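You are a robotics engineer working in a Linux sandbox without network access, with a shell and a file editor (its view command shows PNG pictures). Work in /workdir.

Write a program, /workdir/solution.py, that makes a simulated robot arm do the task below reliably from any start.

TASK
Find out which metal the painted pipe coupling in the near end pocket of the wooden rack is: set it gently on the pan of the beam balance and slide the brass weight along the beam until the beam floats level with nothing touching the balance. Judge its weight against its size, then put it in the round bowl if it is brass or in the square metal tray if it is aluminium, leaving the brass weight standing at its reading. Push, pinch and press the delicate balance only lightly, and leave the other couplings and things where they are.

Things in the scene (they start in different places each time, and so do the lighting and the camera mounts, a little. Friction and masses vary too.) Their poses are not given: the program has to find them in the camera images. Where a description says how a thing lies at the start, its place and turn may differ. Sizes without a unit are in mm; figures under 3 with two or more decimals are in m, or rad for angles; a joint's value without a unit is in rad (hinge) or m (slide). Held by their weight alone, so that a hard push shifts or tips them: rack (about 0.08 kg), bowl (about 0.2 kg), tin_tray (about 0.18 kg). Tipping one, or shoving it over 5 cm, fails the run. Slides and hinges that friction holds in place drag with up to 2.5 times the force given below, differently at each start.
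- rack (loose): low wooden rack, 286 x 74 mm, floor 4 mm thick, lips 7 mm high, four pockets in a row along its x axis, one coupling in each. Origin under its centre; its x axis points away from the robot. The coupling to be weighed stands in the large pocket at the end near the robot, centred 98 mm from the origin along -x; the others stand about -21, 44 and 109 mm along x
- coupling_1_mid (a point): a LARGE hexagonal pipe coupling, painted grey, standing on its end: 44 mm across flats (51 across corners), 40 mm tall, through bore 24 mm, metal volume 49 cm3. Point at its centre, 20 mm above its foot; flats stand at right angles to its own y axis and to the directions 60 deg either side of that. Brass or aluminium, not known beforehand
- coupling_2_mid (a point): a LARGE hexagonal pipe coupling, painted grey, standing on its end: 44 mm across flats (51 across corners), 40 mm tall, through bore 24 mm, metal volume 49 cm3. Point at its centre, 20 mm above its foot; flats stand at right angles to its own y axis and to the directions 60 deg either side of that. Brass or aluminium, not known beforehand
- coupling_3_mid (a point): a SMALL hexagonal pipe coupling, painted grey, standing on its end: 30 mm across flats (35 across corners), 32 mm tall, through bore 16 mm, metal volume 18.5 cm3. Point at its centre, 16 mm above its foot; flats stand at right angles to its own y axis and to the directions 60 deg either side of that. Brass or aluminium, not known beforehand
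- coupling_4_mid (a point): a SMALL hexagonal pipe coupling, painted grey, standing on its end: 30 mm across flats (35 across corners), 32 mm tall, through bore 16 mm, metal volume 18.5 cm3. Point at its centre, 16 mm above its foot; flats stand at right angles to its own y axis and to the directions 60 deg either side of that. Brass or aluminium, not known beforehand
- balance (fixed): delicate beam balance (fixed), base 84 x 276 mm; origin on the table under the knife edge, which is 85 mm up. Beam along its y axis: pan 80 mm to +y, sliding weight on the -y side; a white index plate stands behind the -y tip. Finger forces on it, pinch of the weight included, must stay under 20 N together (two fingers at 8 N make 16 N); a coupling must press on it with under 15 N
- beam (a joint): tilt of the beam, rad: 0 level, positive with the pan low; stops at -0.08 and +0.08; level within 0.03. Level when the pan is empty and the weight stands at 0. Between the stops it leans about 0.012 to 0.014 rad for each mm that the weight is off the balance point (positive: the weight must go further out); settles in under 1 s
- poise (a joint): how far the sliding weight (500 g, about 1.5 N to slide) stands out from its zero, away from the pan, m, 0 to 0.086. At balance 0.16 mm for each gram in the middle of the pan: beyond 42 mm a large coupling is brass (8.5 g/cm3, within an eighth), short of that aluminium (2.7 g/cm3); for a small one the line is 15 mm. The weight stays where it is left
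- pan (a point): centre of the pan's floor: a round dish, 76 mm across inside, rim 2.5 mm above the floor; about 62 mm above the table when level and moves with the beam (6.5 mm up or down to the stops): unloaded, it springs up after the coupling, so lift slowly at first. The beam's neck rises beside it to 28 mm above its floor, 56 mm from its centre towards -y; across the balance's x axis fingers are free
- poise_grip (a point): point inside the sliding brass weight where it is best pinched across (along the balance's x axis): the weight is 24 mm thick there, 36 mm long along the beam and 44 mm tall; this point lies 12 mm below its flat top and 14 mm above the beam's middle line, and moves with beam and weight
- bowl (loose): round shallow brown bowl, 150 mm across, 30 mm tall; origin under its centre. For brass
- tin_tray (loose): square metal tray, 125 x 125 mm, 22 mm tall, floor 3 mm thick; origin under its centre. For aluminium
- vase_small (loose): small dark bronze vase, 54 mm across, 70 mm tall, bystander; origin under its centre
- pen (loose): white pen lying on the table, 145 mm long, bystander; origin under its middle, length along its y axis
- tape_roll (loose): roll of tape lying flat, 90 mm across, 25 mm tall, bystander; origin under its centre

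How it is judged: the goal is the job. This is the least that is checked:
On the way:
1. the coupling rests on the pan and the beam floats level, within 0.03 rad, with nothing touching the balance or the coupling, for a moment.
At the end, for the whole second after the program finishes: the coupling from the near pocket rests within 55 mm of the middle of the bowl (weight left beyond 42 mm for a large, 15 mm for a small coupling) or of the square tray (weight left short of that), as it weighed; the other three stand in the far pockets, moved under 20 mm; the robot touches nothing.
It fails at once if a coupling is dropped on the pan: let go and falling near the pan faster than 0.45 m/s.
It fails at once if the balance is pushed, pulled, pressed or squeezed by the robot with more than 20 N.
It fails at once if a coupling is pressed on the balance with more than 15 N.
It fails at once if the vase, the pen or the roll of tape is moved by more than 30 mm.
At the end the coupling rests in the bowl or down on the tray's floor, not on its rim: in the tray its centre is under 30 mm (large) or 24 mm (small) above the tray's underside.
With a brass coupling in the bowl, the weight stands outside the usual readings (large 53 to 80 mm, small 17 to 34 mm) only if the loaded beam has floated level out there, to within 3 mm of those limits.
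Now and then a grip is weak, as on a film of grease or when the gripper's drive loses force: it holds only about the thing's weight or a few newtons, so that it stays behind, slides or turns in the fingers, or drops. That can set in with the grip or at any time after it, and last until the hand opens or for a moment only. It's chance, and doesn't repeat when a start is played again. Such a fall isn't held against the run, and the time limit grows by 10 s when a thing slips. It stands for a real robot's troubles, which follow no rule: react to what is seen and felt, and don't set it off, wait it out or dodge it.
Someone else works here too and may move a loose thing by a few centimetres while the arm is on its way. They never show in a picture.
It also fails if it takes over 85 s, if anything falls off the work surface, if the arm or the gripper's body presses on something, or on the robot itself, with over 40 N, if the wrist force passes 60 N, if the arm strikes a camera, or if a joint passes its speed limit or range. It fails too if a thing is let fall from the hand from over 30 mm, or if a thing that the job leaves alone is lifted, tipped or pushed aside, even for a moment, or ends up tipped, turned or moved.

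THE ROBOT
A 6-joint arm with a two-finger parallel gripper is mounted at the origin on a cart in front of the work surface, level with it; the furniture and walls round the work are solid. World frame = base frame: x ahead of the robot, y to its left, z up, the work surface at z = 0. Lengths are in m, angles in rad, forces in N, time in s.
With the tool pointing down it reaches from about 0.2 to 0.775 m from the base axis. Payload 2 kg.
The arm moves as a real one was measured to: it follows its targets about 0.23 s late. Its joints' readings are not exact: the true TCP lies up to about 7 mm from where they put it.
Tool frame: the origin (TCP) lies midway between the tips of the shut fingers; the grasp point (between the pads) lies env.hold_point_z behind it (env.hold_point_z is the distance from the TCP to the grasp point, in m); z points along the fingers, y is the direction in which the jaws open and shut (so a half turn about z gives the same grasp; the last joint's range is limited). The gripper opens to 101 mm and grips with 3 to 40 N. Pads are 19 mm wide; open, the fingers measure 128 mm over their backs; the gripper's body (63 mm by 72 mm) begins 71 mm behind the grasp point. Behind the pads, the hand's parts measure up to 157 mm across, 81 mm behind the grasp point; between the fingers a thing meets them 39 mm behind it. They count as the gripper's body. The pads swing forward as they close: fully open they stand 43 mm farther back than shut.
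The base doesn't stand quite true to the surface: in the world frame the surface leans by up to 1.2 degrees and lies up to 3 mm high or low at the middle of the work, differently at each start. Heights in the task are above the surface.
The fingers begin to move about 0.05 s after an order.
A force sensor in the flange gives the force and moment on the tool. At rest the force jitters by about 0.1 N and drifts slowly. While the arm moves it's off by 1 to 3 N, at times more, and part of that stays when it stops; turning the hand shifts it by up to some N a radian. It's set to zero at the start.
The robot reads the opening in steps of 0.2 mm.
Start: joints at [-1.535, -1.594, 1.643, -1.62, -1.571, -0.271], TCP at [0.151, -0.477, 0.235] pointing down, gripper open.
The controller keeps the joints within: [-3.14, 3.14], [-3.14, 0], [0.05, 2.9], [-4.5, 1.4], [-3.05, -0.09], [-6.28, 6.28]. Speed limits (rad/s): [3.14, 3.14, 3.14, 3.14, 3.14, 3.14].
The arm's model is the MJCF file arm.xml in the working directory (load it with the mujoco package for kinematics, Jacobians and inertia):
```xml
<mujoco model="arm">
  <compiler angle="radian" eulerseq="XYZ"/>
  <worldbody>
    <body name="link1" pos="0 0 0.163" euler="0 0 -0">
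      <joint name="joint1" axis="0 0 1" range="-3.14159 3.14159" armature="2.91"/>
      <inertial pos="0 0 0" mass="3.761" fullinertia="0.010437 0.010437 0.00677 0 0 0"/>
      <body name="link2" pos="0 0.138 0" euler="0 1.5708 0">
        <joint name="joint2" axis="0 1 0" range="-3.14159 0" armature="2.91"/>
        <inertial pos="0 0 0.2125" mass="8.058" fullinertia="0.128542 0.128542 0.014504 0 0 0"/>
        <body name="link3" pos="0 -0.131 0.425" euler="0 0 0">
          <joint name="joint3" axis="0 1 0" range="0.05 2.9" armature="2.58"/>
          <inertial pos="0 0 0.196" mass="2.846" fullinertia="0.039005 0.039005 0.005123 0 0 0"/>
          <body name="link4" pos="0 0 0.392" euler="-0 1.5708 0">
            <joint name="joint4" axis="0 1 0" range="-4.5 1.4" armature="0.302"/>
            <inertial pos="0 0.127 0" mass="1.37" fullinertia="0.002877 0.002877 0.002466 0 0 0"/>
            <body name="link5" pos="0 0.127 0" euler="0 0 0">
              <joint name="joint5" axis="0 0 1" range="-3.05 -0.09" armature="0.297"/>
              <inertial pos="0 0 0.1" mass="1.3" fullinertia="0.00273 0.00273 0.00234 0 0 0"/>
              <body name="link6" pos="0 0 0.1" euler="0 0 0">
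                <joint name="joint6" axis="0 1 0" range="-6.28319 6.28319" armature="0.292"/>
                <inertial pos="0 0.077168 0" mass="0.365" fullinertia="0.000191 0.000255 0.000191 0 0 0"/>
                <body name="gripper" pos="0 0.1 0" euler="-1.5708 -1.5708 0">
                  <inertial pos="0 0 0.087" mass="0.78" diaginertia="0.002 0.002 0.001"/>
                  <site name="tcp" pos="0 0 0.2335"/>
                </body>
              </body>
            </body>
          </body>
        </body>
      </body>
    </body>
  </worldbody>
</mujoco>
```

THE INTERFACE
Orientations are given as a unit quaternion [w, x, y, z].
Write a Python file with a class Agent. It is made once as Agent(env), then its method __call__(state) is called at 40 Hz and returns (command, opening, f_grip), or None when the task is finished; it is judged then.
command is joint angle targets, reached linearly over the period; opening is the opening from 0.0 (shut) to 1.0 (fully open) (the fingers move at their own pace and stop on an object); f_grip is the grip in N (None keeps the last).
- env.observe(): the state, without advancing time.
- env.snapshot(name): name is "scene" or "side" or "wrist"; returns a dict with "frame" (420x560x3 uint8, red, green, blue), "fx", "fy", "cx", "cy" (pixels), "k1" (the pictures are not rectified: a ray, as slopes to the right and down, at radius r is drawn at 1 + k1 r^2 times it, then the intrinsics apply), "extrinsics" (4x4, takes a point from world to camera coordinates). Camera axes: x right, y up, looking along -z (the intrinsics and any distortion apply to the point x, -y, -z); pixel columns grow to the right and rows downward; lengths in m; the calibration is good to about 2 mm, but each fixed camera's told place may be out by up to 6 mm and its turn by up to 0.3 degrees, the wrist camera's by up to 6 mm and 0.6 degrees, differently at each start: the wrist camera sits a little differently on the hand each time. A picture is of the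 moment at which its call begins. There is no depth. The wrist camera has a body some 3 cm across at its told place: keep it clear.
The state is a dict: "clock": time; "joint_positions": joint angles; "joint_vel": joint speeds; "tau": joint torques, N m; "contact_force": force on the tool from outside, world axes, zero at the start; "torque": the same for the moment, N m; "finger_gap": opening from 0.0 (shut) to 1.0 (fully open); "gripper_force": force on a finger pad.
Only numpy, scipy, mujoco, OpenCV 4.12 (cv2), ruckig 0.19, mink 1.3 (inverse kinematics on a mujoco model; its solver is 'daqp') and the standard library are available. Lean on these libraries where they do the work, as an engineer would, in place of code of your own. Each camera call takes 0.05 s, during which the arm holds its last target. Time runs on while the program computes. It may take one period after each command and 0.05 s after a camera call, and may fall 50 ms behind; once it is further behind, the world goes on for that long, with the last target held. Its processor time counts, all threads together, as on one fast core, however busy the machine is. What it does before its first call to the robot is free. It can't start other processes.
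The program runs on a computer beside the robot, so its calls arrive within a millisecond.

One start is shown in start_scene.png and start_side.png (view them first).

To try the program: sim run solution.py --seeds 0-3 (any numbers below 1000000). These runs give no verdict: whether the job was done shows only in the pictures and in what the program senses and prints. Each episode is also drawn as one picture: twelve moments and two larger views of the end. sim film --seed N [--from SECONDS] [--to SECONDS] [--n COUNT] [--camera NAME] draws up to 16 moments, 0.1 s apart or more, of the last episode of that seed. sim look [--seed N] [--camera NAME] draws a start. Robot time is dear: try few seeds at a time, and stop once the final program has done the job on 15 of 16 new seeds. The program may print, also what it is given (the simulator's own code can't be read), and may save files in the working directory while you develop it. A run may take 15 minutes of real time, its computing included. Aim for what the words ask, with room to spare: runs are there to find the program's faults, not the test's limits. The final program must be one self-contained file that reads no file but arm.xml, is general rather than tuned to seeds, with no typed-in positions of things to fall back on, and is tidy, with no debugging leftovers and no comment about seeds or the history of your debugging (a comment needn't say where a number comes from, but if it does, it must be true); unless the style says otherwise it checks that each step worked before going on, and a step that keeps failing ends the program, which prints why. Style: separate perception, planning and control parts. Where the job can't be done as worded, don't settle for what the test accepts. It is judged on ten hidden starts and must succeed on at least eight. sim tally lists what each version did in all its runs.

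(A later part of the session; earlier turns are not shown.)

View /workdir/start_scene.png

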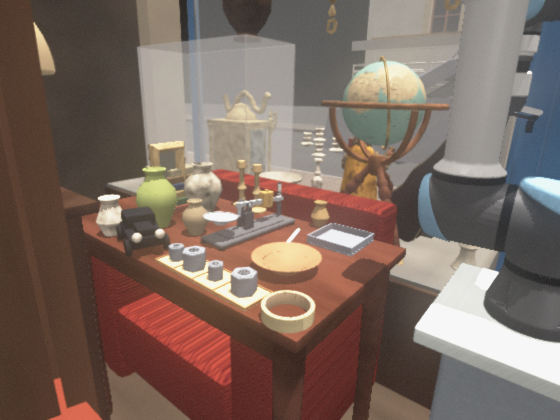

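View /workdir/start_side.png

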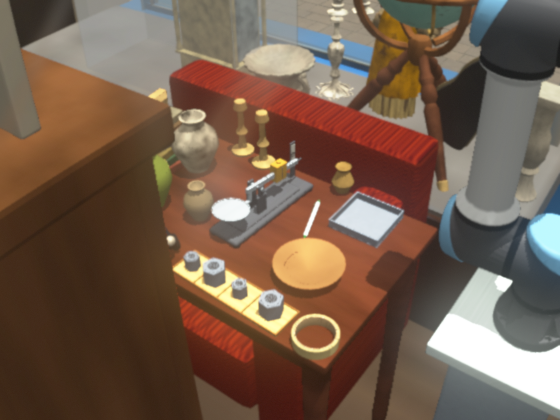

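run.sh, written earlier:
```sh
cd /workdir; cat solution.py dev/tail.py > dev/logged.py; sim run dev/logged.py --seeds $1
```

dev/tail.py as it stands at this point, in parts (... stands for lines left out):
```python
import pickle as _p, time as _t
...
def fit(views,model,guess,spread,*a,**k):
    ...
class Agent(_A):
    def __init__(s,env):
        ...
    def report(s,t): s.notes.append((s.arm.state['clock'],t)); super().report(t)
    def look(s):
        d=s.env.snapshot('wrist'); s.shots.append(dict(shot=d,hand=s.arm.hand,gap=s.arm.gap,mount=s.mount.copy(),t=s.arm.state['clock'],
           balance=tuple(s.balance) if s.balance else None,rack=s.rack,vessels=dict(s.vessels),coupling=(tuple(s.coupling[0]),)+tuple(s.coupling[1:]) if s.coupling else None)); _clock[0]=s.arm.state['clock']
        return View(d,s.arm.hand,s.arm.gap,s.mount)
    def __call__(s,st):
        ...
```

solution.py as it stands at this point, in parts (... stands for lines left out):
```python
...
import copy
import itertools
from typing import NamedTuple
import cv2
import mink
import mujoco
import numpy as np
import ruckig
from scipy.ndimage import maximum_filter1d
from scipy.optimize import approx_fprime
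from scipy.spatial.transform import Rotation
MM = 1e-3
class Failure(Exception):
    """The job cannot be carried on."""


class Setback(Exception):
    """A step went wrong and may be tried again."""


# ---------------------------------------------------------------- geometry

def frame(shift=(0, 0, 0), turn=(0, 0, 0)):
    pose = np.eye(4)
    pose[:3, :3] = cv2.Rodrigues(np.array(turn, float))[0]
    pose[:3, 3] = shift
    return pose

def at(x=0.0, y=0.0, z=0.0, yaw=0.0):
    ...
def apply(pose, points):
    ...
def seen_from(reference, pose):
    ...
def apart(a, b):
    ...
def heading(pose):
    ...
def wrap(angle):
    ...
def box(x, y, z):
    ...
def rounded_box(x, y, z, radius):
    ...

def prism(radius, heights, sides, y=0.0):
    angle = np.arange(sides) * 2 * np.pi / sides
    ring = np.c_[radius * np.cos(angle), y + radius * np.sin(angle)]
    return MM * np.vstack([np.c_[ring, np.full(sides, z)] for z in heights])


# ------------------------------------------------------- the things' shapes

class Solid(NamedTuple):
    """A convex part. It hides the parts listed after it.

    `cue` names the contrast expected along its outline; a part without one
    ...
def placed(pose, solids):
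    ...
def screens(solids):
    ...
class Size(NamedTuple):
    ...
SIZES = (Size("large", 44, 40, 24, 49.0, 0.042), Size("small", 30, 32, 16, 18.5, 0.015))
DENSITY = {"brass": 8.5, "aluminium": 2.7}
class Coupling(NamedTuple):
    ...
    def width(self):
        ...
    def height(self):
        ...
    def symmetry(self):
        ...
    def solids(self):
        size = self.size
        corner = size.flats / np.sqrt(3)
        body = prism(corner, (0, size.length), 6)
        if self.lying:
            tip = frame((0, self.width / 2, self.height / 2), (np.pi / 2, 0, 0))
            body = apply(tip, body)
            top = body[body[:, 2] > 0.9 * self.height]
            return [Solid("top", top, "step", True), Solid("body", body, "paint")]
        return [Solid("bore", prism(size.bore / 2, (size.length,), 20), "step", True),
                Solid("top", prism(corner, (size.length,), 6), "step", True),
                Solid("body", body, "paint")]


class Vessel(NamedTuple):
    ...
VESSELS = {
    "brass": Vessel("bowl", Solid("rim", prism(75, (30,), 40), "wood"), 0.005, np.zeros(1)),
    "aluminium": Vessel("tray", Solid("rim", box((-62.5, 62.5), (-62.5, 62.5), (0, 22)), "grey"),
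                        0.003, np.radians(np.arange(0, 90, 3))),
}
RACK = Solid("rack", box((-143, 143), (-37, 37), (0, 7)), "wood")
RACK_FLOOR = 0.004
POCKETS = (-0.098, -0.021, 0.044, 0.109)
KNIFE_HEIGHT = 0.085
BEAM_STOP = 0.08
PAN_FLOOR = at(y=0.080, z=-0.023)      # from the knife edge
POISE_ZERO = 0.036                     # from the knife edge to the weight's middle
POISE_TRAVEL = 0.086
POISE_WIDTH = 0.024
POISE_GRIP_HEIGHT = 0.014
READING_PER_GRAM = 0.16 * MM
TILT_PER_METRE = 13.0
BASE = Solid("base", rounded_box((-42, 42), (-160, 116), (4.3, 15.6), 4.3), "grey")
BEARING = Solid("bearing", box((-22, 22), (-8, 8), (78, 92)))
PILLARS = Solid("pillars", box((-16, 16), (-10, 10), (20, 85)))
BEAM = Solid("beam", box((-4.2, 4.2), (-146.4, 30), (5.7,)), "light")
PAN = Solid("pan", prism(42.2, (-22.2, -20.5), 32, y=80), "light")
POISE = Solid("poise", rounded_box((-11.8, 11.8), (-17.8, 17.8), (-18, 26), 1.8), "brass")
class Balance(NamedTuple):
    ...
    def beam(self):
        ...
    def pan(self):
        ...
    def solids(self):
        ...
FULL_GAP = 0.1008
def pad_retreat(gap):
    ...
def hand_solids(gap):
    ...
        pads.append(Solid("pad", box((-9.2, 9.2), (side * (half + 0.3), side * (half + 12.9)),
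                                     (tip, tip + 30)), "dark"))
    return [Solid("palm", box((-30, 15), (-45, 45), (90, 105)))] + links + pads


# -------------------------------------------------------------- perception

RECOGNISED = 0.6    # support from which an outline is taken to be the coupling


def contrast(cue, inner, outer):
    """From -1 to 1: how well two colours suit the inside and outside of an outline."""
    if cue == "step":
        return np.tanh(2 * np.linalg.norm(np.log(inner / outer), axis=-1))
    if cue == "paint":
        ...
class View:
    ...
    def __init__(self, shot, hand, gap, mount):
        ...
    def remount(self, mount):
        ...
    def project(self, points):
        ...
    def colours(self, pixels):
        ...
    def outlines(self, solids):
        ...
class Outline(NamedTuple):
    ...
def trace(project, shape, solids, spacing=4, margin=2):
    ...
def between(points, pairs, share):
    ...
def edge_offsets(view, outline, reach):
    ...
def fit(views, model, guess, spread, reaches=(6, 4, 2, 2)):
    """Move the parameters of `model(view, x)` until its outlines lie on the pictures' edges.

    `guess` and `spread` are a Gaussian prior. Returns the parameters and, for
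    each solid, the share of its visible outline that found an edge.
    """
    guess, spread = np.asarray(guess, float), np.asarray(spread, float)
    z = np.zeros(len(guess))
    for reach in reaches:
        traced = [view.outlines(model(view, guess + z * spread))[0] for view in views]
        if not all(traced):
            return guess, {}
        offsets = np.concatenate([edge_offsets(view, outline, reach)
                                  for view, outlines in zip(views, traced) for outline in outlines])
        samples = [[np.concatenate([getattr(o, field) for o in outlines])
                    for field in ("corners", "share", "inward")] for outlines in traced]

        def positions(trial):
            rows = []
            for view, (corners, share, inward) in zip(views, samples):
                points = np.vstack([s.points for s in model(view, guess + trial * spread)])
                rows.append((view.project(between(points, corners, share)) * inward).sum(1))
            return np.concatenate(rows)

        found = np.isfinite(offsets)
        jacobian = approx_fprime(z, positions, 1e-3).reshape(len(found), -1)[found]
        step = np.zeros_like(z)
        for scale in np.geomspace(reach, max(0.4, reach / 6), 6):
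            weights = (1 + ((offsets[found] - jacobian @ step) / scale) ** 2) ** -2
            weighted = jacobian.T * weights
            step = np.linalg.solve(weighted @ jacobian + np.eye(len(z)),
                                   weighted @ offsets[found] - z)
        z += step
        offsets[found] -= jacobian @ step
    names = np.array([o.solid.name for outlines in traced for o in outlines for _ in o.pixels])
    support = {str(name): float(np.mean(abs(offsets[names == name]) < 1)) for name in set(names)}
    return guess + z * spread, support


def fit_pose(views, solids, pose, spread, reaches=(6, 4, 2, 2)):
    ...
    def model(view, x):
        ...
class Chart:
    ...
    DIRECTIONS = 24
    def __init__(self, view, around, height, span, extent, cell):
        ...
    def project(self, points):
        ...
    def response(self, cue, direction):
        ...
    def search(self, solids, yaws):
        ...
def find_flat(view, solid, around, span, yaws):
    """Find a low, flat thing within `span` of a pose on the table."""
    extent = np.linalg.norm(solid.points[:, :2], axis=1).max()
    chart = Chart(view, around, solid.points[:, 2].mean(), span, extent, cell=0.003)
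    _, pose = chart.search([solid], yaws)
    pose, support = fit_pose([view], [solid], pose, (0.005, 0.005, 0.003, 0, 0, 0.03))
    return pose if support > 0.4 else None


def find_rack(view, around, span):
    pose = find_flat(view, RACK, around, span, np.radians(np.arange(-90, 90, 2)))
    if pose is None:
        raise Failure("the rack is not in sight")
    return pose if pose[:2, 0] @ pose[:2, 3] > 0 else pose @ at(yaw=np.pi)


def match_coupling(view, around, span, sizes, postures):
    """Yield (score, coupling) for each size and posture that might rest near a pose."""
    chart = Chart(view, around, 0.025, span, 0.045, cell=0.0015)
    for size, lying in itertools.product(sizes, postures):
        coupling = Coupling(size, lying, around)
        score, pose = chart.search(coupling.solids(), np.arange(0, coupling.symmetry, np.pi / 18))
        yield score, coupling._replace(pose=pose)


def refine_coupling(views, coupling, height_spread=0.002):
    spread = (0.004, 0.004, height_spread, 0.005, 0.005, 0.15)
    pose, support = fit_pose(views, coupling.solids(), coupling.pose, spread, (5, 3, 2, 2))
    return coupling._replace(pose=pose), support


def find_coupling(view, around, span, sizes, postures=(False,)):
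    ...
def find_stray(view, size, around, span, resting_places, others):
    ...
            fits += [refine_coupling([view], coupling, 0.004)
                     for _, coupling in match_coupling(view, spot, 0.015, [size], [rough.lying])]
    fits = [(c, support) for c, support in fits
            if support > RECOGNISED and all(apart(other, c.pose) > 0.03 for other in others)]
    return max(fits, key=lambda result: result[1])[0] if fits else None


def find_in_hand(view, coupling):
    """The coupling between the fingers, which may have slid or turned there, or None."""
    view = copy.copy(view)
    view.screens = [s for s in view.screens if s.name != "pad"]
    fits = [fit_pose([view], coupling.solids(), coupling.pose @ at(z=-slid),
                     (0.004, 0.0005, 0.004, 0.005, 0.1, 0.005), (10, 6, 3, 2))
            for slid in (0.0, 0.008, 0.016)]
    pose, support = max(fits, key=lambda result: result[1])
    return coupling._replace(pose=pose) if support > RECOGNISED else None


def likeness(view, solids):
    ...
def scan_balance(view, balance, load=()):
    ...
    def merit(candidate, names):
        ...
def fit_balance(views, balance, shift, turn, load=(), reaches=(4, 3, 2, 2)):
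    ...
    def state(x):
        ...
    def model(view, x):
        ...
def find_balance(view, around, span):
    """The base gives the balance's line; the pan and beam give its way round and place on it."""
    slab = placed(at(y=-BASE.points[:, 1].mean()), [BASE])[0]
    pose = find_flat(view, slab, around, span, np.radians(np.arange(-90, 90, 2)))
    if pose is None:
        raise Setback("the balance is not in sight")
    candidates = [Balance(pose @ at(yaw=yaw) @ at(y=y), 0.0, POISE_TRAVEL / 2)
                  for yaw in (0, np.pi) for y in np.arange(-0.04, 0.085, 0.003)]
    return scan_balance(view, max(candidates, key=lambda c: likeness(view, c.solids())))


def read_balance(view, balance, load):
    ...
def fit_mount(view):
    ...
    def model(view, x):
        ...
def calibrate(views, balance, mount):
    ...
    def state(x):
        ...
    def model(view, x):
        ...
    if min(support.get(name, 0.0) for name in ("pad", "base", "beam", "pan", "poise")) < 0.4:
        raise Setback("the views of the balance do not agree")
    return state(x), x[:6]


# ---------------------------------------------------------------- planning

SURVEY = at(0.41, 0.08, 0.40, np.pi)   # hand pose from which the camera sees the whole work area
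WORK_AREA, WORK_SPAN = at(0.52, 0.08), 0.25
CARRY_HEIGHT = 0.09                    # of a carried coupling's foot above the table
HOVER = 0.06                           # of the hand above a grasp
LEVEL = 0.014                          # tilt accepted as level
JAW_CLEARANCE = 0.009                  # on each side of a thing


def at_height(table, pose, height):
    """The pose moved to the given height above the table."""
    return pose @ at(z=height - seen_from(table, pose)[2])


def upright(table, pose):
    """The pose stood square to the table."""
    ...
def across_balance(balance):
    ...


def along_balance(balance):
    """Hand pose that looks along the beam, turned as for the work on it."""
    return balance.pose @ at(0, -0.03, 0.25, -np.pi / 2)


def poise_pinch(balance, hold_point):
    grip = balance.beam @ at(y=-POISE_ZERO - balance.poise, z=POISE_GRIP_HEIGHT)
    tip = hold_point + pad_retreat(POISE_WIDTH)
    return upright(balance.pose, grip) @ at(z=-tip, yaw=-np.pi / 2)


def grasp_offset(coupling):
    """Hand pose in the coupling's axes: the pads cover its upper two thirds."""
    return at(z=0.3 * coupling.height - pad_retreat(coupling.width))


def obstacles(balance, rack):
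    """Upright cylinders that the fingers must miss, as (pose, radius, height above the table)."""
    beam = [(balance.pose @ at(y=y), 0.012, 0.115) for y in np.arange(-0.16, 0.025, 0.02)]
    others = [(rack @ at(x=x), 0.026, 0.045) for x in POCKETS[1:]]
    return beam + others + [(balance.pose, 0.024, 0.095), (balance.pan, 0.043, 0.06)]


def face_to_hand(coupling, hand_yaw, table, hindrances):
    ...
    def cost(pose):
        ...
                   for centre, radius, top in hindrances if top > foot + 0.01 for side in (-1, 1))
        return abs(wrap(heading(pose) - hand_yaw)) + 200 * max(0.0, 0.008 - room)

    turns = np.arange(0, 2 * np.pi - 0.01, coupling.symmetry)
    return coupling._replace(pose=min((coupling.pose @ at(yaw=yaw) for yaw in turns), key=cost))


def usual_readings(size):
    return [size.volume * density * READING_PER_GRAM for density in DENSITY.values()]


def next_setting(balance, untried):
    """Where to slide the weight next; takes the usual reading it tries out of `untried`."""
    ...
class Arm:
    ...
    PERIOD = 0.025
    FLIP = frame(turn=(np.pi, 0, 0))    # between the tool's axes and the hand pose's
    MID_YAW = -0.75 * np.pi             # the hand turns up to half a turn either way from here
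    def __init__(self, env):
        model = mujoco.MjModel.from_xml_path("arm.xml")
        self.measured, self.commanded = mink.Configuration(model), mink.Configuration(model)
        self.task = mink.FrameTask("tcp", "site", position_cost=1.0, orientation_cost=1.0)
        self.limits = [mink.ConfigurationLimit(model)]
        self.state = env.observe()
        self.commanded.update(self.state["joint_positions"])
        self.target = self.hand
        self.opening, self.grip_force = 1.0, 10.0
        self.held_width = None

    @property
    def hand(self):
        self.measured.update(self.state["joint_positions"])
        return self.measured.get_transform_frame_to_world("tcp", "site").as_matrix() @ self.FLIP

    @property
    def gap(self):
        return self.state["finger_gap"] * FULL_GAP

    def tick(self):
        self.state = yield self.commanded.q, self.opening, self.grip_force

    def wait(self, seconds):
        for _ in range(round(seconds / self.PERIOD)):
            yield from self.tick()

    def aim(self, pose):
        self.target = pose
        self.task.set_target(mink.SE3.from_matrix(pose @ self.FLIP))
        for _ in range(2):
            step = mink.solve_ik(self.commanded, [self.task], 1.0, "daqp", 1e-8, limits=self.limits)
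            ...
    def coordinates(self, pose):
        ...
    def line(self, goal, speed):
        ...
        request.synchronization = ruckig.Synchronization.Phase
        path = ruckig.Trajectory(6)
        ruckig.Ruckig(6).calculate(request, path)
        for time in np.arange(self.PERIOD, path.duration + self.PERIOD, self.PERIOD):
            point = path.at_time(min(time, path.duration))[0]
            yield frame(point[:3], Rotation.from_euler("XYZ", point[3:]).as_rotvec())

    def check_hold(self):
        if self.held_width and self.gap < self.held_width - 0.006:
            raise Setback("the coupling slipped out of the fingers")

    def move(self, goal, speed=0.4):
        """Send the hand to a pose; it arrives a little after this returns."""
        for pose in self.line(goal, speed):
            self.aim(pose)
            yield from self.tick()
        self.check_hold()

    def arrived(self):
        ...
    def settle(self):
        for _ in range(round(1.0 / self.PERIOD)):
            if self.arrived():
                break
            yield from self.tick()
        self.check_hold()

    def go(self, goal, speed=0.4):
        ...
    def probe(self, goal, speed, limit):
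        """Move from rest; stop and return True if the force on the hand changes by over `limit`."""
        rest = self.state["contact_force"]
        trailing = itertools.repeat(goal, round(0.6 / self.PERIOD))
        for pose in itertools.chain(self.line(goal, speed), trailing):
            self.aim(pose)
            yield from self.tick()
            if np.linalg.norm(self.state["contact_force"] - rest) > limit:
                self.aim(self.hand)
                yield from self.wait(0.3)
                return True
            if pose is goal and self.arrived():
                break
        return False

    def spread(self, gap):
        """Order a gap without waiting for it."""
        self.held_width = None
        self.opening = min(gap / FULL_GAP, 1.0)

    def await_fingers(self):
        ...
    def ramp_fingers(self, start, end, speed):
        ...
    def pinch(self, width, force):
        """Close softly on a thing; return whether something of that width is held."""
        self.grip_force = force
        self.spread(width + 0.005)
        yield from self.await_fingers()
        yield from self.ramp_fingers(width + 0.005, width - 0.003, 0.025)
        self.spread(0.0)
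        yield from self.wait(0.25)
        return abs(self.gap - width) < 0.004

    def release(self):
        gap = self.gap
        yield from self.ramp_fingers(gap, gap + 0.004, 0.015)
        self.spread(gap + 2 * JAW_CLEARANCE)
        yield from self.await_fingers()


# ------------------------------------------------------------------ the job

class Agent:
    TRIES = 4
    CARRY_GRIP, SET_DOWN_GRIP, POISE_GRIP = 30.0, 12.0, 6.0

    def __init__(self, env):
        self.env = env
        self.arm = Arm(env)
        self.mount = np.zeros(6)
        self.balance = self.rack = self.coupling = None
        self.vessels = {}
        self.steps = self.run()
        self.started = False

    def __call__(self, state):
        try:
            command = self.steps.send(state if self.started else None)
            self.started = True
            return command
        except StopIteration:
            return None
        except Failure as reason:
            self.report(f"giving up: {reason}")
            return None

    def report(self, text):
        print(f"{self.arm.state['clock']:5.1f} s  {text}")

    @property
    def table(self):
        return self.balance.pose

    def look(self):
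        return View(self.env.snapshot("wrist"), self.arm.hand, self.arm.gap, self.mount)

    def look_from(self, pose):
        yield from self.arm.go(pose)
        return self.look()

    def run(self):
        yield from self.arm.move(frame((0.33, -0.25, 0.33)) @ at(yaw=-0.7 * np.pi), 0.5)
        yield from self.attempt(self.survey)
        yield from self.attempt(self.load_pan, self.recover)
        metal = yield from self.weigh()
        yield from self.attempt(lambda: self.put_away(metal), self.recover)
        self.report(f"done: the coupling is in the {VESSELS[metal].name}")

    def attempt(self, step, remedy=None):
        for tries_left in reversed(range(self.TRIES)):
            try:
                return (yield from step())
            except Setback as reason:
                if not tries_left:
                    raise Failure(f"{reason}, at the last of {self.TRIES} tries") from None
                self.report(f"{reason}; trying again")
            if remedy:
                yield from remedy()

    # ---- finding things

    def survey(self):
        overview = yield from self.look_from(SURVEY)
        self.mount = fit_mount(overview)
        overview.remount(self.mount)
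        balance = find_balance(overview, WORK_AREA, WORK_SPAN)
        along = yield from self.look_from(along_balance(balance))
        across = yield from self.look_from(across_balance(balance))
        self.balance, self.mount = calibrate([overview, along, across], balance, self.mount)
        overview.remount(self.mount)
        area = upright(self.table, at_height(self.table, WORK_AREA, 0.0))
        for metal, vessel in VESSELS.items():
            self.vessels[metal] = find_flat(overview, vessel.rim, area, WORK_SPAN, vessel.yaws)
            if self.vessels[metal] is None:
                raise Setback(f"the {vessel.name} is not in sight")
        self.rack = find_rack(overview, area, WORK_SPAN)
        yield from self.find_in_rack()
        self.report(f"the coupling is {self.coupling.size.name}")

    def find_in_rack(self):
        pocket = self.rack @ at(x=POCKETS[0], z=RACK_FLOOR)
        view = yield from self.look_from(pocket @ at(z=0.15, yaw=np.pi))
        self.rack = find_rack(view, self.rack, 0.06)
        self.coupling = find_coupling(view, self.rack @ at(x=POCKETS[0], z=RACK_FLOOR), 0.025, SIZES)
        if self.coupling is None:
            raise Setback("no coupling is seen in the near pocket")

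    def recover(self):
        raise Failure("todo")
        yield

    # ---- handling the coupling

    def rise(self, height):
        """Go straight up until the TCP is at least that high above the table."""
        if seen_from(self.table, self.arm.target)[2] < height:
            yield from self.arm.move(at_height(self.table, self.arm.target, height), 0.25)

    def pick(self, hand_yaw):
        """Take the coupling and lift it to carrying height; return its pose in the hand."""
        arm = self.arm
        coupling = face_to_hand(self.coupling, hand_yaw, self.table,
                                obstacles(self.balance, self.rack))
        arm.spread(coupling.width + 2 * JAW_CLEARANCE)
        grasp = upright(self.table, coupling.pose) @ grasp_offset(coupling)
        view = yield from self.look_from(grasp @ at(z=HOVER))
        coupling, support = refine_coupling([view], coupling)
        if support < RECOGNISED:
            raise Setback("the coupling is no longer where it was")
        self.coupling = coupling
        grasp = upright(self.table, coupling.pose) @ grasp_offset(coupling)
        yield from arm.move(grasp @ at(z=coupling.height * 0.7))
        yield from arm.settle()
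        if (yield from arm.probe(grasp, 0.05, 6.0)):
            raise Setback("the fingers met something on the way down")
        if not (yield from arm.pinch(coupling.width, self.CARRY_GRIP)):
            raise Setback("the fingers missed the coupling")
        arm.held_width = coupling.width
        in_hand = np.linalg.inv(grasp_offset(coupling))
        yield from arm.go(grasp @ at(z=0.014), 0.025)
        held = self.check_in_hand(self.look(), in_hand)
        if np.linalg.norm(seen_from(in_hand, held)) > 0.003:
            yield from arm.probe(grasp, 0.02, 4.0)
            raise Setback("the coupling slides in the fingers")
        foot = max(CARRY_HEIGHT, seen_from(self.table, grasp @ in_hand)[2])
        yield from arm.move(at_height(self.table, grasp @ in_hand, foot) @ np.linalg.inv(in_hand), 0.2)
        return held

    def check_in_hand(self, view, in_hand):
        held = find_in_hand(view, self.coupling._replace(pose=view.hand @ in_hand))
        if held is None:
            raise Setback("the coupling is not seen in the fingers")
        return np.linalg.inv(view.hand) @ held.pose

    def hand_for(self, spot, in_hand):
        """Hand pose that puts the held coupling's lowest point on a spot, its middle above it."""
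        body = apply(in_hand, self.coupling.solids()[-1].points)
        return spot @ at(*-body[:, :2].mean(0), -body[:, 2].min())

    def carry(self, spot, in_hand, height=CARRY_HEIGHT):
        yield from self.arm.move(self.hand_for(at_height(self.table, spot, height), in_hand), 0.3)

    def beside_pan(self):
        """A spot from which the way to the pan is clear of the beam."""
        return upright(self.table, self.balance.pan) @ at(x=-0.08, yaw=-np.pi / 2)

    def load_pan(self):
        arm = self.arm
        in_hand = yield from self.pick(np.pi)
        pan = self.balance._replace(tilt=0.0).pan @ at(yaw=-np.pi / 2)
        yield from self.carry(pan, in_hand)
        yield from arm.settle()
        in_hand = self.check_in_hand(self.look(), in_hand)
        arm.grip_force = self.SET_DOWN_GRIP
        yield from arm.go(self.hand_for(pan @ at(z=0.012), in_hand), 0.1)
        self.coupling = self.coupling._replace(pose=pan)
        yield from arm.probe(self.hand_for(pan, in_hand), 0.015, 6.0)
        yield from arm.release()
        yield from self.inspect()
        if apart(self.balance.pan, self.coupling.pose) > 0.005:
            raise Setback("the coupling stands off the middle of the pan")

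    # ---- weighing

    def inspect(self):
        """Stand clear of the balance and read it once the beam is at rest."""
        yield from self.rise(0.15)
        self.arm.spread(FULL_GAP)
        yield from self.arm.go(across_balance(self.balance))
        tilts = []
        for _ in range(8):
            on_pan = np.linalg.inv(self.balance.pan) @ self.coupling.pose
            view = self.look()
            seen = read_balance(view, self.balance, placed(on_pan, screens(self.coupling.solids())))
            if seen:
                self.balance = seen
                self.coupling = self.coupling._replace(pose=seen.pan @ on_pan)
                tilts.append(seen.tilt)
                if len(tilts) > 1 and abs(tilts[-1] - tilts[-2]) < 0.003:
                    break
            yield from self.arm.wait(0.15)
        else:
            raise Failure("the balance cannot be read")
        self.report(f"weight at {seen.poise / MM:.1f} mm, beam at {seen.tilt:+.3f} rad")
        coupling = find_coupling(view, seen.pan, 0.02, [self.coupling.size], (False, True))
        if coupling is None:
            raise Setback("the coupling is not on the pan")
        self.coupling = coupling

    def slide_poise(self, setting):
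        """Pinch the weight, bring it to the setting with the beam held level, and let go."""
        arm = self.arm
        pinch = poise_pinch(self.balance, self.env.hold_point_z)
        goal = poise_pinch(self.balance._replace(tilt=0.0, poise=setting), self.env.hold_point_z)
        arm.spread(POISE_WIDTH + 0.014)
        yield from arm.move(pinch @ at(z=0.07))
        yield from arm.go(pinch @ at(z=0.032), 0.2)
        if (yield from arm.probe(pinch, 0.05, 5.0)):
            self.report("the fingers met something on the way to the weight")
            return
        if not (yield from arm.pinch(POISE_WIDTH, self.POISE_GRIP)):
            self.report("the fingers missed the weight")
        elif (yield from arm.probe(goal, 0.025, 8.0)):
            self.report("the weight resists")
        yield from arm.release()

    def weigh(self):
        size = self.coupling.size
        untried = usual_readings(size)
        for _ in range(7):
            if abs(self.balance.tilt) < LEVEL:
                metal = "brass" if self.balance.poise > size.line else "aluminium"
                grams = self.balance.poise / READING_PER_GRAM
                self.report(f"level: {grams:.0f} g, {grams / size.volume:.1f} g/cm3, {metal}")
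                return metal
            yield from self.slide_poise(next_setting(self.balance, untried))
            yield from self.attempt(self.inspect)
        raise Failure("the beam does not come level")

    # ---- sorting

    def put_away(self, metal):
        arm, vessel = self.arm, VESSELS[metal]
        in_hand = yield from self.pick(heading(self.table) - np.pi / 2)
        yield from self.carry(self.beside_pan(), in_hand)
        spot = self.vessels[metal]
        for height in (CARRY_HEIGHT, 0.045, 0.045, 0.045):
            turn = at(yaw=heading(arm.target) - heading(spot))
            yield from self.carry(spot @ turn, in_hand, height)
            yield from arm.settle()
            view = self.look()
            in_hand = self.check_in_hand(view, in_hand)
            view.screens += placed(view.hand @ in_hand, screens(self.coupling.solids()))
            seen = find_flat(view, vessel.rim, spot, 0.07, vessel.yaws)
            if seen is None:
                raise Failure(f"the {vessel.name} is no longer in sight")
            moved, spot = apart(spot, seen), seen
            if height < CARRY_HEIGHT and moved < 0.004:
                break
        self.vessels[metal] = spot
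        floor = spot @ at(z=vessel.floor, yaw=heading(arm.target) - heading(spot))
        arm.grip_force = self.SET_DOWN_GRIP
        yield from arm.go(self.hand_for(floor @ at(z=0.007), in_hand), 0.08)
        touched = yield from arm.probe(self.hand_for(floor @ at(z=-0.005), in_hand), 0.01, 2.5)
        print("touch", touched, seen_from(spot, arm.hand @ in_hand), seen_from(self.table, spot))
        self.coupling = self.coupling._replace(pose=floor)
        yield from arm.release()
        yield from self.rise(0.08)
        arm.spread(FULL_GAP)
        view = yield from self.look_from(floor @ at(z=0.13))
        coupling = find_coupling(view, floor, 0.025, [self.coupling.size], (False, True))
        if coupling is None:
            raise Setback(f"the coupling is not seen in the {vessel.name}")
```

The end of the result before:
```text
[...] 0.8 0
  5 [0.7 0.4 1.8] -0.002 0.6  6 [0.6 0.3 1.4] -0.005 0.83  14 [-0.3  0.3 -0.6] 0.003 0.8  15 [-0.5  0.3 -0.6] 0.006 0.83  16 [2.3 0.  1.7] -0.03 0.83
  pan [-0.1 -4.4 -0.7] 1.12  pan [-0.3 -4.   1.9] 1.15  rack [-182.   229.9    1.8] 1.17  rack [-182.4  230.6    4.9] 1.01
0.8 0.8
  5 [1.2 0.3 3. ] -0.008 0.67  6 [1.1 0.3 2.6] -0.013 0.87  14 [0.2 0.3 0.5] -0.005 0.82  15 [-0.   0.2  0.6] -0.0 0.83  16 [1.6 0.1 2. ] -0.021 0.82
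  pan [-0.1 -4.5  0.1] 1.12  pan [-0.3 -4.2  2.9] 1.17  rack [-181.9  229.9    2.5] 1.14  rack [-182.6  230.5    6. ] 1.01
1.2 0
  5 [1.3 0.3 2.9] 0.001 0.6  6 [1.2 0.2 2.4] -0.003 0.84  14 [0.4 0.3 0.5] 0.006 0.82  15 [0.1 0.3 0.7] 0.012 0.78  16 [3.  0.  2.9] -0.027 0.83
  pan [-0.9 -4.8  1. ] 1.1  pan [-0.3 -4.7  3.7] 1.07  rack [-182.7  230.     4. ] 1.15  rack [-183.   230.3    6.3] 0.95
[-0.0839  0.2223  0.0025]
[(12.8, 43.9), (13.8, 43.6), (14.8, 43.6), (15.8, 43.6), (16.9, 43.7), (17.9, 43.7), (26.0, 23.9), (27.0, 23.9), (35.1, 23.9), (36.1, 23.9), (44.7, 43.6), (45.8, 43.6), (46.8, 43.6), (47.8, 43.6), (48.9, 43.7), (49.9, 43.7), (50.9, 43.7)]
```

```bash
cd /workdir; python - <<'E'
s=open('solution.py').read()
def rep(a,b):
    global s
    assert s.count(a)==1,(a,s.count(a)); s=s.replace(a,b)
def cut(a,b,new):
    global s
    i=s.index(a); j=s.index(b,i) if b else len(s); s=s[:i]+new+s[j:]
rep('corner = size.flats / np.sqrt(3)','corner = (size.flats - 0.6) / np.sqrt(3)    # it looks a little slimmer than it is')
rep('abs(offsets[names == name]) < 1)','abs(offsets[names == name]) < 1.3)')
rep('(0.005, 0.005, 0.003, 0, 0, 0.03)','(0.005, 0.005, 0.001, 0, 0, 0.03)')
cut('def find_rack','def match_coupling','''def find_rack(view, around, span):
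    pose = find_flat(view, RACK, around, span, np.radians(np.arange(-90, 90, 2)))
    if pose is None or pose[:2, 0] @ pose[:2, 3] > 0:
        return pose
    return pose @ at(yaw=np.pi)


''')
cut('def refine_coupling','def find_in_hand','''def refine_coupling(view, coupling):
    spread = (0.004, 0.004, 0.001, 0.005, 0.005, 0.15)
    pose, support = fit_pose([view], coupling.solids(), coupling.pose, spread, (5, 3, 2, 2))
    return coupling._replace(pose=pose), support


def best_coupling(view, candidates, least=RECOGNISED):
    fits = [refine_coupling(view, candidate) for candidate in candidates]
    coupling, support = max(fits, key=lambda result: result[1], default=(None, 0.0))
    return coupling if support > least else None


def find_coupling(view, around, span, sizes, postures=(False, True)):
    """The coupling that rests within `span` of a pose, or None."""
    return best_coupling(view, [c for _, c in match_coupling(view, around, span, sizes, postures)])


def find_stray(view, size, around, span, layout):
    """A coupling that may have fallen anywhere within `span` of a pose on the table, or None."""
    tile = 0.07
    axis = np.arange(-round(span / tile), round(span / tile) + 1) * tile
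    matches = [match for x, y in itertools.product(axis, axis)
               for match in match_coupling(view, around @ at(x, y), 0.6 * tile, [size], (False, True))
               if not layout.in_far_pocket(match[1].pose)]
    matches.sort(key=lambda match: -match[0])
    spots = [(layout.ground(rough.pose), 0.015) for _, rough in matches[:5]]
    spots.append((layout.balance.pan, 0.03))
    candidates = [c for spot, reach in spots
                  for _, c in match_coupling(view, spot, reach, [size], (False, True))
                  if not layout.in_far_pocket(c.pose)]
    return best_coupling(view, candidates, UNMISTAKABLE)


''')
rep('''RECOGNISED = 0.6    # support from which an outline is taken to be the coupling
''','''RECOGNISED = 0.6      # support that confirms a coupling where one is expected
UNMISTAKABLE = 0.85   # support that identifies one anywhere
''')
rep('''    view.screens = [s for s in view.screens if s.name != "pad"]
''','''    view.screens = [s for s in view.screens if s.name == "palm"]
''')
rep('''(10, 6, 3, 2))
            for slid in (0.0, 0.008, 0.016)]
    pose, support = max(fits, key=lambda result: result[1])
''','''(10, 6, 3, 2))
            for slid in (0.0, 0.007, 0.014, 0.021)]
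    pose, support = max(fits, key=lambda result: result[1] - 5 * abs(seen_from(coupling.pose, result[0])[2]))
''')
cut('def obstacles','def usual_readings','''class Layout:
    """Where things were last seen."""

    def __init__(self, balance, rack, vessels):
        self.balance, self.rack, self.vessels = balance, rack, vessels

    @property
    def table(self):
        return self.balance.pose

    @property
    def near_pocket(self):
        return self.rack @ at(x=POCKETS[0], z=RACK_FLOOR)

    def height(self, pose):
        return seen_from(self.table, pose)[2]

    def in_far_pocket(self, pose):
        return any(apart(self.rack @ at(x=x), pose) < 0.028 for x in POCKETS[1:])

    def on_pan(self, pose, within):
        return apart(self.balance.pan, pose) < within and self.height(pose) > 0.04

    def ground(self, pose):
        """The pose put down on whatever lies under it, the pan aside."""
        floors = [(self.table, BASE, BASE.points[:, 2].max()), (self.rack, RACK, RACK_FLOOR)]
        floors += [(self.vessels[metal], v.rim, v.floor) for metal, v in VESSELS.items()]
        height = 0.0
        for origin, solid, floor in floors:
            outline = cv2.convexHull(solid.points[:, :2].astype(np.float32))
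            if cv2.pointPolygonTest(outline, tuple(seen_from(origin, pose)[:2]), False) > 0:
                height = floor
        return at_height(self.table, upright(self.table, pose), height)

    def obstacles(self):
        """Upright cylinders that the fingers must miss, as (pose, radius, height)."""
        cylinders = [(self.table @ at(y=y), 0.012, 0.115) for y in np.arange(-0.16, 0.025, 0.02)]
        cylinders += [(self.table, 0.024, 0.095), (self.balance.pan, 0.043, 0.06)]
        cylinders += [(self.rack @ at(x=x), 0.026, 0.045) for x in POCKETS[1:]]
        for metal, vessel in VESSELS.items():
            rim = cv2.convexHull(vessel.rim.points[:, :2].astype(np.float32))[:, 0]
            posts = np.linspace(rim, np.roll(rim, 1, 0), 1 + 32 // len(rim), endpoint=False)
            cylinders += [(self.vessels[metal] @ at(*post), 0.002, 0.025)
                          for post in posts.reshape(-1, 2)]
        return cylinders

    def face_to_hand(self, coupling, hand_yaw):
        """The coupling with its axes turned to the grasp with room that is nearest to `hand_yaw`."""
        tips = self.height(coupling.pose) + 0.01
        tall = [(centre, radius) for centre, radius, top in self.obstacles() if top > tips]
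        reach = coupling.width / 2 + JAW_CLEARANCE + 0.007

        def cost(pose):
            fingers = [pose @ at(y=side * reach) for side in (-1, 1)]
            room = min(apart(finger, centre) - radius for centre, radius in tall for finger in fingers)
            return abs(wrap(heading(pose) - hand_yaw)) + 300 * max(0.0, 0.018 - room)

        turns = np.arange(0, 2 * np.pi - 0.01, coupling.symmetry)
        return coupling._replace(pose=min((coupling.pose @ at(yaw=yaw) for yaw in turns), key=cost))


def hand_for(spot, coupling, in_hand):
    """Hand pose that puts a held coupling's lowest point on a spot, with its middle above it."""
    body = apply(in_hand, coupling.solids()[-1].points)
    return spot @ at(*-body[:, :2].mean(0), -body[:, 2].min())


def loaded(balance, grams):
    """The balance as a load would leave it, but a little short of the stops."""
    tilt = (grams * READING_PER_GRAM - balance.poise) * TILT_PER_METRE
    return balance._replace(tilt=float(np.clip(tilt, -0.065, 0.05)))


''')
cut('def usual_readings','# ------------------------------','''def usual_readings(size, grams):
    """What the two metals would read, the one nearer to the felt weight first."""
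    masses = sorted((size.volume * density for density in DENSITY.values()),
                    key=lambda mass: abs(mass - grams))
    return [mass * READING_PER_GRAM for mass in masses]


def next_setting(balance, untried):
    """Where to slide the weight next; takes the usual reading it tries out of `untried`."""
    way = np.sign(balance.tilt)
    target = balance.poise + balance.tilt / TILT_PER_METRE
    if abs(balance.tilt) > BEAM_STOP - 0.008:
        ahead = [reading for reading in untried if (reading - target) * way > -0.002]
        if ahead:
            target = ahead[0]
            untried.remove(target)
        else:
            target += 0.003 * way
    return float(np.clip(target + way * PINCH_PLAY, 0.001, POISE_TRAVEL - 0.001))


''')
rep('''HOVER = 0.06                           # of the hand above a grasp
LEVEL = 0.014                          # tilt accepted as level
''','''LEVEL = 0.016                          # tilt accepted as level
PINCH_PLAY = 0.0006                    # by which the weight trails the fingers
''')
rep('''        self.held_width = None

    @property
    def hand''','''        self.held_width = None      # of the thing that should be between the fingers
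        self.lost_at = None         # the hand's pose when that thing left them

    @property
    def hand''')
rep('''self.opening, self.grip_force

''','''self.opening, self.grip_force
        if self.held_width and self.gap < self.held_width - 0.006:
            self.held_width, self.lost_at = None, self.hand

    def mean_force(self, seconds):
        forces = []
        for _ in range(round(seconds / self.PERIOD)):
            yield from self.tick()
            forces.append(self.state["contact_force"])
        return np.mean(forces, axis=0)

''')
cut('    def check_hold','    def move','')
rep('''            yield from self.tick()
        self.check_hold()

    def arrived''','''            yield from self.tick()

    def arrived''')
rep('''        self.check_hold()
''','')
rep('''        rest = self.state["contact_force"]
''','''        rest = yield from self.mean_force(0.075)
''')
rep('''        return abs(self.gap - width) < 0.004
''','''        self.lost_at = None
        self.held_width = width if abs(self.gap - width) < 0.004 else None
        return self.held_width is not None
''')
cut('class Agent',None,'''class Agent:
    TRIES = 4
    CARRY_GRIP, SET_DOWN_GRIP, POISE_GRIP = 30.0, 12.0, 6.0

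    def __init__(self, env):
        self.env = env
        self.arm = Arm(env)
        self.mount = np.zeros(6)
        self.layout = None
        self.coupling = None
        self.in_hand = None         # the held coupling's pose in the hand's axes
        self.felt_grams = None      # rough; only spares the balance jolts and wasted slides
        self.steps = self.run()
        self.started = False

    def __call__(self, state):
        try:
            command = self.steps.send(state if self.started else None)
            self.started = True
            return command
        except StopIteration:
            return None
        except Failure as reason:
            self.report(f"giving up: {reason}")
            return None

    def report(self, text):
        print(f"{self.arm.state['clock']:5.1f} s  {text}")

    def run(self):
        yield from self.arm.move(WAY_IN, 0.5)
        yield from self.attempt(self.survey)
        metal = yield from self.attempt(self.weigh, self.recover)
        yield from self.attempt(lambda: self.put_away(metal), self.recover)
        self.report(f"done: the coupling is in the {VESSELS[metal].name}")

    def attempt(self, step, remedy=None):
        for tries_left in reversed(range(self.TRIES)):
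            try:
                return (yield from step())
            except Setback as reason:
                if not tries_left:
                    raise Failure(f"{reason}, at the last of {self.TRIES} tries") from None
                self.report(f"{reason}; trying again")
            if remedy:
                yield from remedy()

    # ---- finding things

    def look(self):
        return View(self.env.snapshot("wrist"), self.arm.hand, self.arm.gap, self.mount)

    def look_from(self, pose):
        yield from self.arm.go(pose)
        return self.look()

    def stand_back(self, height):
        """Go straight up to at least that height above the table, then open the hand fully."""
        if self.layout.height(self.arm.target) < height:
            yield from self.arm.move(at_height(self.layout.table, self.arm.target, height), 0.25)
        self.arm.spread(FULL_GAP)

    def survey(self):
        """Calibrate the camera on the balance and find everything the job needs."""
        overview = yield from self.look_from(SURVEY)
        self.mount = fit_mount(overview)
        overview.remount(self.mount)
        balance = find_balance(overview, WORK_AREA, WORK_SPAN)
        along = yield from self.look_from(along_balance(balance))
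        across = yield from self.look_from(across_balance(balance))
        balance, self.mount = calibrate([overview, along, across], balance, self.mount)
        overview.remount(self.mount)

        area = at_height(balance.pose, upright(balance.pose, WORK_AREA), 0.0)
        vessels = {metal: required(find_flat(overview, v.rim, area, WORK_SPAN, v.yaws), v.name)
                   for metal, v in VESSELS.items()}
        layout = Layout(balance, required(find_rack(overview, area, WORK_SPAN), "rack"), vessels)
        view = yield from self.look_from(layout.near_pocket @ at(z=0.15, yaw=np.pi))
        layout.rack = required(find_rack(view, layout.rack, 0.06), "rack")
        self.coupling = required(find_coupling(view, layout.near_pocket, 0.035, SIZES, [False]),
                                 "coupling")
        self.layout = layout
        self.report(f"the coupling is {self.coupling.size.name}")

    def recover(self):
        """Empty the hand and find the coupling again, wherever it has got to."""
        arm, layout = self.arm, self.layout
        last = self.coupling.pose if arm.lost_at is None else arm.lost_at
        arm.lost_at = None
        if arm.opening == 0:
            yield from arm.release()
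        yield from self.stand_back(0.15)
        spot = at_height(layout.table, upright(layout.table, last), 0.0)
        for pose, span in search_views(spot):
            view = yield from self.look_from(pose)
            rack = find_rack(view, layout.rack, 0.06)
            layout.rack = layout.rack if rack is None else rack
            layout.balance = read_balance(view, layout.balance, []) or layout.balance
            coupling = find_stray(view, self.coupling.size, spot, span, layout)
            if coupling:
                self.coupling = coupling
                self.report(f"found it {'lying' if coupling.lying else 'standing'} "
                            f"{apart(spot, coupling.pose) / MM:.0f} mm from where it was last known")
                return
        raise Failure("the coupling cannot be found")

    # ---- handling the coupling

    def pick(self, hand_yaw):
        """Take the coupling and lift it to carrying height."""
        arm, layout = self.arm, self.layout
        coupling = layout.face_to_hand(self.coupling, hand_yaw)
        arm.spread(coupling.width + 2 * JAW_CLEARANCE)
        offset = grasp_offset(coupling)
        above = at(z=0.7 * coupling.height + 0.012)
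        hover = upright(layout.table, coupling.pose) @ offset @ above
        if not layout.on_pan(coupling.pose, 0.04):
            yield from arm.move(at_height(layout.table, hover, 0.13))
        coupling, support = refine_coupling((yield from self.look_from(hover)), coupling)
        if support < RECOGNISED or apart(coupling.pose, self.coupling.pose) > 0.006:
            raise Setback("the coupling is no longer where it was")
        self.coupling = coupling
        grasp = upright(layout.table, coupling.pose) @ offset
        if (yield from arm.probe(grasp, 0.05, 6.0)):
            raise Setback("the fingers met something on the way down")
        empty = yield from arm.mean_force(0.1)
        if not (yield from arm.pinch(coupling.width, self.CARRY_GRIP)):
            raise Setback("the fingers missed the coupling")

        self.in_hand = taken = np.linalg.inv(offset)
        yield from arm.go(grasp @ at(z=0.014), 0.025)
        self.felt_grams = (empty - (yield from arm.mean_force(0.15)))[2] / 9.81 * 1000
        self.check_in_hand()
        if seen_from(taken, self.in_hand)[2] < -0.006:
            yield from arm.probe(grasp, 0.02, 4.0)
            raise Setback("the coupling slides in the fingers")
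        yield from self.carry(grasp @ taken, max(CARRY_HEIGHT, layout.height(arm.target @ taken)))

    def check_hold(self):
        if self.arm.held_width is None:
            raise Setback("the coupling slipped out of the fingers")

    def check_in_hand(self):
        """Make sure that the coupling is held and see how it sits; return the view."""
        self.check_hold()
        view = self.look()
        seen = find_in_hand(view, self.coupling._replace(pose=view.hand @ self.in_hand))
        if seen:
            self.in_hand = np.linalg.inv(view.hand) @ seen.pose
        view.screens += placed(view.hand @ self.in_hand, screens(self.coupling.solids()))
        return view

    def carry(self, spot, height=CARRY_HEIGHT):
        above = at_height(self.layout.table, spot, height)
        yield from self.arm.move(hand_for(above, self.coupling, self.in_hand), 0.25)
        self.check_hold()

    def lower(self, spot, speed, limit):
        """Bring the coupling down to a spot; return whether it met resistance on the way."""
        touched = yield from self.arm.probe(hand_for(spot, self.coupling, self.in_hand), speed, limit)
        self.check_hold()
        return touched

    def let_go(self):
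        pose = upright(self.layout.table, self.arm.hand @ self.in_hand)
        self.coupling = self.coupling._replace(pose=pose)
        yield from self.arm.release()

    # ---- weighing

    def load_pan(self):
        arm, layout = self.arm, self.layout
        facing = at(yaw=-np.pi / 2)
        from_pan = layout.on_pan(self.coupling.pose, 0.04)
        yield from self.pick(heading(layout.table @ facing) if from_pan else np.pi)
        if not from_pan and seen_from(layout.table, arm.target)[1] < 0.08:
            yield from self.carry(beside_pan(layout.balance))
        empty = loaded(layout.balance, 0.0)
        yield from self.carry(empty.pan @ facing)
        yield from arm.settle()
        self.check_in_hand()
        arm.grip_force = self.SET_DOWN_GRIP
        resting = loaded(layout.balance, self.felt_grams)
        if not (yield from self.lower(empty.pan @ facing, 0.02, 6.0)) and resting.tilt > empty.tilt:
            yield from self.lower(resting.pan @ facing, 0.012, 4.0)
        layout.balance = resting
        yield from self.let_go()

    def inspect(self):
        """Stand clear, read the balance once it is at rest, and check the coupling on its pan."""
        layout = self.layout
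        yield from self.stand_back(0.15)
        yield from self.arm.go(across_balance(layout.balance))
        on_pan = np.linalg.inv(layout.balance.pan) @ self.coupling.pose
        load = placed(on_pan, screens(self.coupling.solids()))
        tilts = []
        for _ in range(8):
            view = self.look()
            seen = read_balance(view, layout.balance, load)
            if seen:
                layout.balance = seen
                tilts.append(seen.tilt)
                if len(tilts) > 1 and abs(tilts[-1] - tilts[-2]) < 0.003:
                    break
            yield from self.arm.wait(0.15)
        else:
            raise Setback("the balance cannot be read")
        self.report(f"weight at {seen.poise / MM:.1f} mm, beam at {seen.tilt:+.3f} rad")
        self.coupling = required(find_coupling(view, seen.pan, 0.02, [self.coupling.size]), "coupling")
        if not layout.on_pan(self.coupling.pose, PAN_MIDDLE):
            raise Setback("the coupling is off the middle of the pan")

    def slide_poise(self, setting):
        """Pinch the weight, bring it to the setting with the beam held level, and let go."""
        arm, balance = self.arm, self.layout.balance
        pinch = poise_pinch(balance, self.env.hold_point_z)
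        goal = poise_pinch(balance._replace(tilt=0.0, poise=setting), self.env.hold_point_z)
        arm.spread(POISE_WIDTH + 0.014)
        yield from arm.move(pinch @ at(z=0.07))
        yield from arm.go(pinch @ at(z=0.032), 0.2)
        if (yield from arm.probe(pinch, 0.05, 5.0)):
            self.report("the fingers met something on the way to the weight")
            return
        if not (yield from arm.pinch(POISE_WIDTH, self.POISE_GRIP)):
            self.report("the fingers missed the weight")
        elif (yield from arm.probe(goal, 0.03, 7.0)):
            self.report("the weight resists")
        yield from arm.release(0.007)
        arm.lost_at = None

    def weigh(self):
        """Bring the loaded beam level; return the metal that the reading stands for."""
        layout, size = self.layout, self.coupling.size
        if not layout.on_pan(self.coupling.pose, PAN_MIDDLE):
            yield from self.load_pan()
        yield from self.inspect()
        print("felt", self.felt_grams, seen_from(layout.balance.pan, self.coupling.pose))
        untried = usual_readings(size, self.felt_grams)
        for slides_left in reversed(range(7)):
            if abs(layout.balance.tilt) < LEVEL:
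                break
            if not slides_left:
                raise Failure("the beam does not come level")
            yield from self.slide_poise(next_setting(layout.balance, untried))
            yield from self.inspect()
        metal = "brass" if layout.balance.poise > size.line else "aluminium"
        grams = layout.balance.poise / READING_PER_GRAM
        self.report(f"level: {grams:.0f} g, {grams / size.volume:.1f} g/cm3, so it is {metal}")
        return metal

    # ---- sorting

    def centre_over(self, metal):
        """Carry the coupling to just above a vessel, following it if it has been moved."""
        arm, layout, vessel = self.arm, self.layout, VESSELS[metal]
        for height in (CARRY_HEIGHT, 0.05, 0.05, 0.05):
            spot = layout.vessels[metal]
            yield from self.carry(spot @ at(yaw=heading(arm.target) - heading(spot)), height)
            yield from arm.settle()
            seen = find_flat(self.check_in_hand(), vessel.rim, spot, 0.07, vessel.yaws)
            if seen is not None:
                layout.vessels[metal] = seen
                if height < CARRY_HEIGHT and apart(spot, seen) < 0.008:
                    return seen @ at(z=vessel.floor, yaw=heading(arm.target) - heading(seen))
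        raise Failure(f"the {vessel.name} cannot be kept in sight")

    def put_away(self, metal):
        arm, layout = self.arm, self.layout
        if apart(layout.vessels[metal], self.coupling.pose) < VESSEL_MIDDLE:
            return
        from_pan = layout.on_pan(self.coupling.pose, 0.04)
        yield from self.pick(heading(layout.table) - np.pi / 2)
        if from_pan:
            yield from self.carry(beside_pan(layout.balance))
        floor = yield from self.centre_over(metal)
        arm.grip_force = self.SET_DOWN_GRIP
        if not (yield from self.lower(floor @ at(z=0.006), 0.05, 4.0)):
            touched = yield from self.lower(floor @ at(z=-0.005), 0.01, 2.5)
            print("touch", touched, seen_from(floor, arm.hand @ self.in_hand))
        yield from self.let_go()
        yield from self.stand_back(0.08)
        for x, y in ((0, 0), (0, 0.08), (0, -0.08)):
            view = yield from self.look_from(floor @ at(x, y, 0.13))
            if best_coupling(view, [self.coupling]):
                return
        raise Setback(f"the coupling is not seen in the {VESSELS[metal].name}")
''')
rep('''    def release(self):''','''    def release(self, clearance=JAW_CLEARANCE):''')
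rep('gap + 2 * JAW_CLEARANCE)\n        yield from self.await','gap + 2 * clearance)\n        yield from self.await')
rep('''SURVEY = at(''','''WAY_IN = at(0.33, -0.25, 0.33, -0.7 * np.pi)    # keeps the hand clear of the robot's own base
SURVEY = at(''')
rep('''JAW_CLEARANCE = 0.009                  # on each side of a thing
''','''JAW_CLEARANCE = 0.009                  # on each side of a thing
PAN_MIDDLE = 0.008                     # how far from the pan's centre a coupling may be weighed
VESSEL_MIDDLE = 0.035                  # and how far from a vessel's centre it may be left
''')
rep('''def poise_pinch''','''def beside_pan(balance):
    """A spot between which and the pan a coupling passes clear of the beam."""
    return upright(balance.pose, balance.pan) @ at(x=-0.08, yaw=-np.pi / 2)


def search_views(spot):
    """Hand poses from which to look for a coupling lost over a spot, each with a span to search."""
    above = frame(spot[:3, 3])
    return [(above @ at(-0.02, 0, 0.22, np.pi), 0.14), (above @ at(0, -0.02, 0.25, -np.pi / 2), 0.14),
            (SURVEY, 0.28)]


def poise_pinch''')
rep('''# ---------------------------------------------------------------- geometry
''','''def required(sighting, name):
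    if sighting is None:
        raise Setback(f"the {name} is not seen")
    return sighting


# ---------------------------------------------------------------- geometry
''')
rep('''    pose = find_flat(view, slab, around, span, np.radians(np.arange(-90, 90, 2)))
    if pose is None:
        raise Setback("the balance is not in sight")
''','''    pose = required(find_flat(view, slab, around, span, np.radians(np.arange(-90, 90, 2))), "balance")
''')
open('solution.py','w').write(s)
t=open('dev/tail.py').read()
t=t.replace("balance=tuple(s.balance) if s.balance else None,rack=s.rack,vessels=dict(s.vessels)","balance=s.layout and tuple(s.layout.balance),rack=s.layout and s.layout.rack,vessels=s.layout and dict(s.layout.vessels),in_hand=s.in_hand")
open('dev/tail.py','w').write(t)
E
bash dev/run.sh 1-4
```

```text
seed 1: ran (77.51 s, 1.36 s of it while the program computed)
  peaks (forces smoothed over 0.04 s; joint_speed as a share of its limit): {'wrist_N': 5.66, 'joint_speed': 0.75}
  printed:
      8.9 s  the coupling is large
     24.1 s  weight at 45.5 mm, beam at +0.074 rad
    felt 557.5621309661161 [-0.00060485 -0.00041107 -0.00041804]
     33.2 s  weight at 66.6 mm, beam at +0.074 rad
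     41.9 s  weight at 74.8 mm, beam at -0.020 rad
     50.4 s  weight at 73.5 mm, beam at -0.002 rad
     50.4 s  level: 459 g, 9.4 g/cm3, so it is brass
     57.1 s  the coupling slides in the fingers; trying again
     60.3 s  found it standing 3 mm from where it was last known
    touch True [ 1.15144832e-04 -2.23608092e-05  4.30610571e-03]
     76.2 s  done: the coupling is in the bowl
    data/run_17992225412.pkl
seed 2: ran (54.98 s, 0.4 s of it while the program computed)
  peaks (forces smoothed over 0.04 s; joint_speed as a share of its limit): {'wrist_N': 17.82, 'joint_speed': 0.75}; upsets: ['bowl was moved 19 mm at 8.1 s']
  printed:
      8.9 s  the coupling is small
     21.6 s  weight at 46.1 mm, beam at -0.084 rad
    felt 169.1550774458447 [-1.10240955e-04 -2.60423943e-03 -3.20042120e-05]
     30.6 s  weight at 25.4 mm, beam at -0.084 rad
     39.5 s  weight at 8.0 mm, beam at +0.002 rad
     39.5 s  level: 50 g, 2.7 g/cm3, so it is aluminium
    touch True [ 9.79321272e-05  3.79914886e-04 -2.21373037e-03]
     53.6 s  done: the coupling is in the tray
    data/run_17992225084.pkl
seed 3: ran (47.51 s, 0.38 s of it while the program computed)
  peaks (forces smoothed over 0.04 s; joint_speed as a share of its limit): {'wrist_N': 18.32, 'joint_speed': 0.75}; upsets: ['bowl was moved 25 mm at 6.1 s']
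  printed:
      8.9 s  the coupling is large
     21.6 s  weight at 45.6 mm, beam at -0.085 rad
    felt 148.49279538933877 [ 0.00016022 -0.00078694 -0.00031674]
     30.8 s  weight at 21.6 mm, beam at +0.003 rad
     30.8 s  level: 135 g, 2.8 g/cm3, so it is aluminium
    touch True [-0.00100309  0.00032483 -0.0002331 ]
     46.2 s  done: the coupling is in the tray
    data/run_17992224925.pkl
seed 4: ran (65.3 s, 1.32 s of it while the program computed)
  peaks (forces smoothed over 0.04 s; joint_speed as a share of its limit): {'wrist_N': 13.33, 'joint_speed': 0.75}
  printed:
      9.2 s  the coupling is small
     15.7 s  the coupling slides in the fingers; trying again
     18.4 s  found it standing 1 mm from where it was last known
     32.2 s  weight at 39.2 mm, beam at -0.085 rad
    felt 119.88675823268153 [-3.28813048e-04 -2.62717466e-03  3.70881152e-06]
     41.0 s  weight at 25.8 mm, beam at -0.085 rad
     50.0 s  weight at 8.7 mm, beam at -0.009 rad
     50.0 s  level: 54 g, 2.9 g/cm3, so it is aluminium
    touch True [ 0.00029144  0.00017778 -0.00248073]
     64.0 s  done: the coupling is in the tray
    data/run_17992225332.pkl
seed 1 drawn, picture: /workdir/pics/film_8_1.png
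seed 2 drawn, picture: /workdir/pics/film_8_2.png
seed 3 drawn, picture: /workdir/pics/film_8_3.png
seed 4 drawn, picture: /workdir/pics/film_8_4.png
4 run
```

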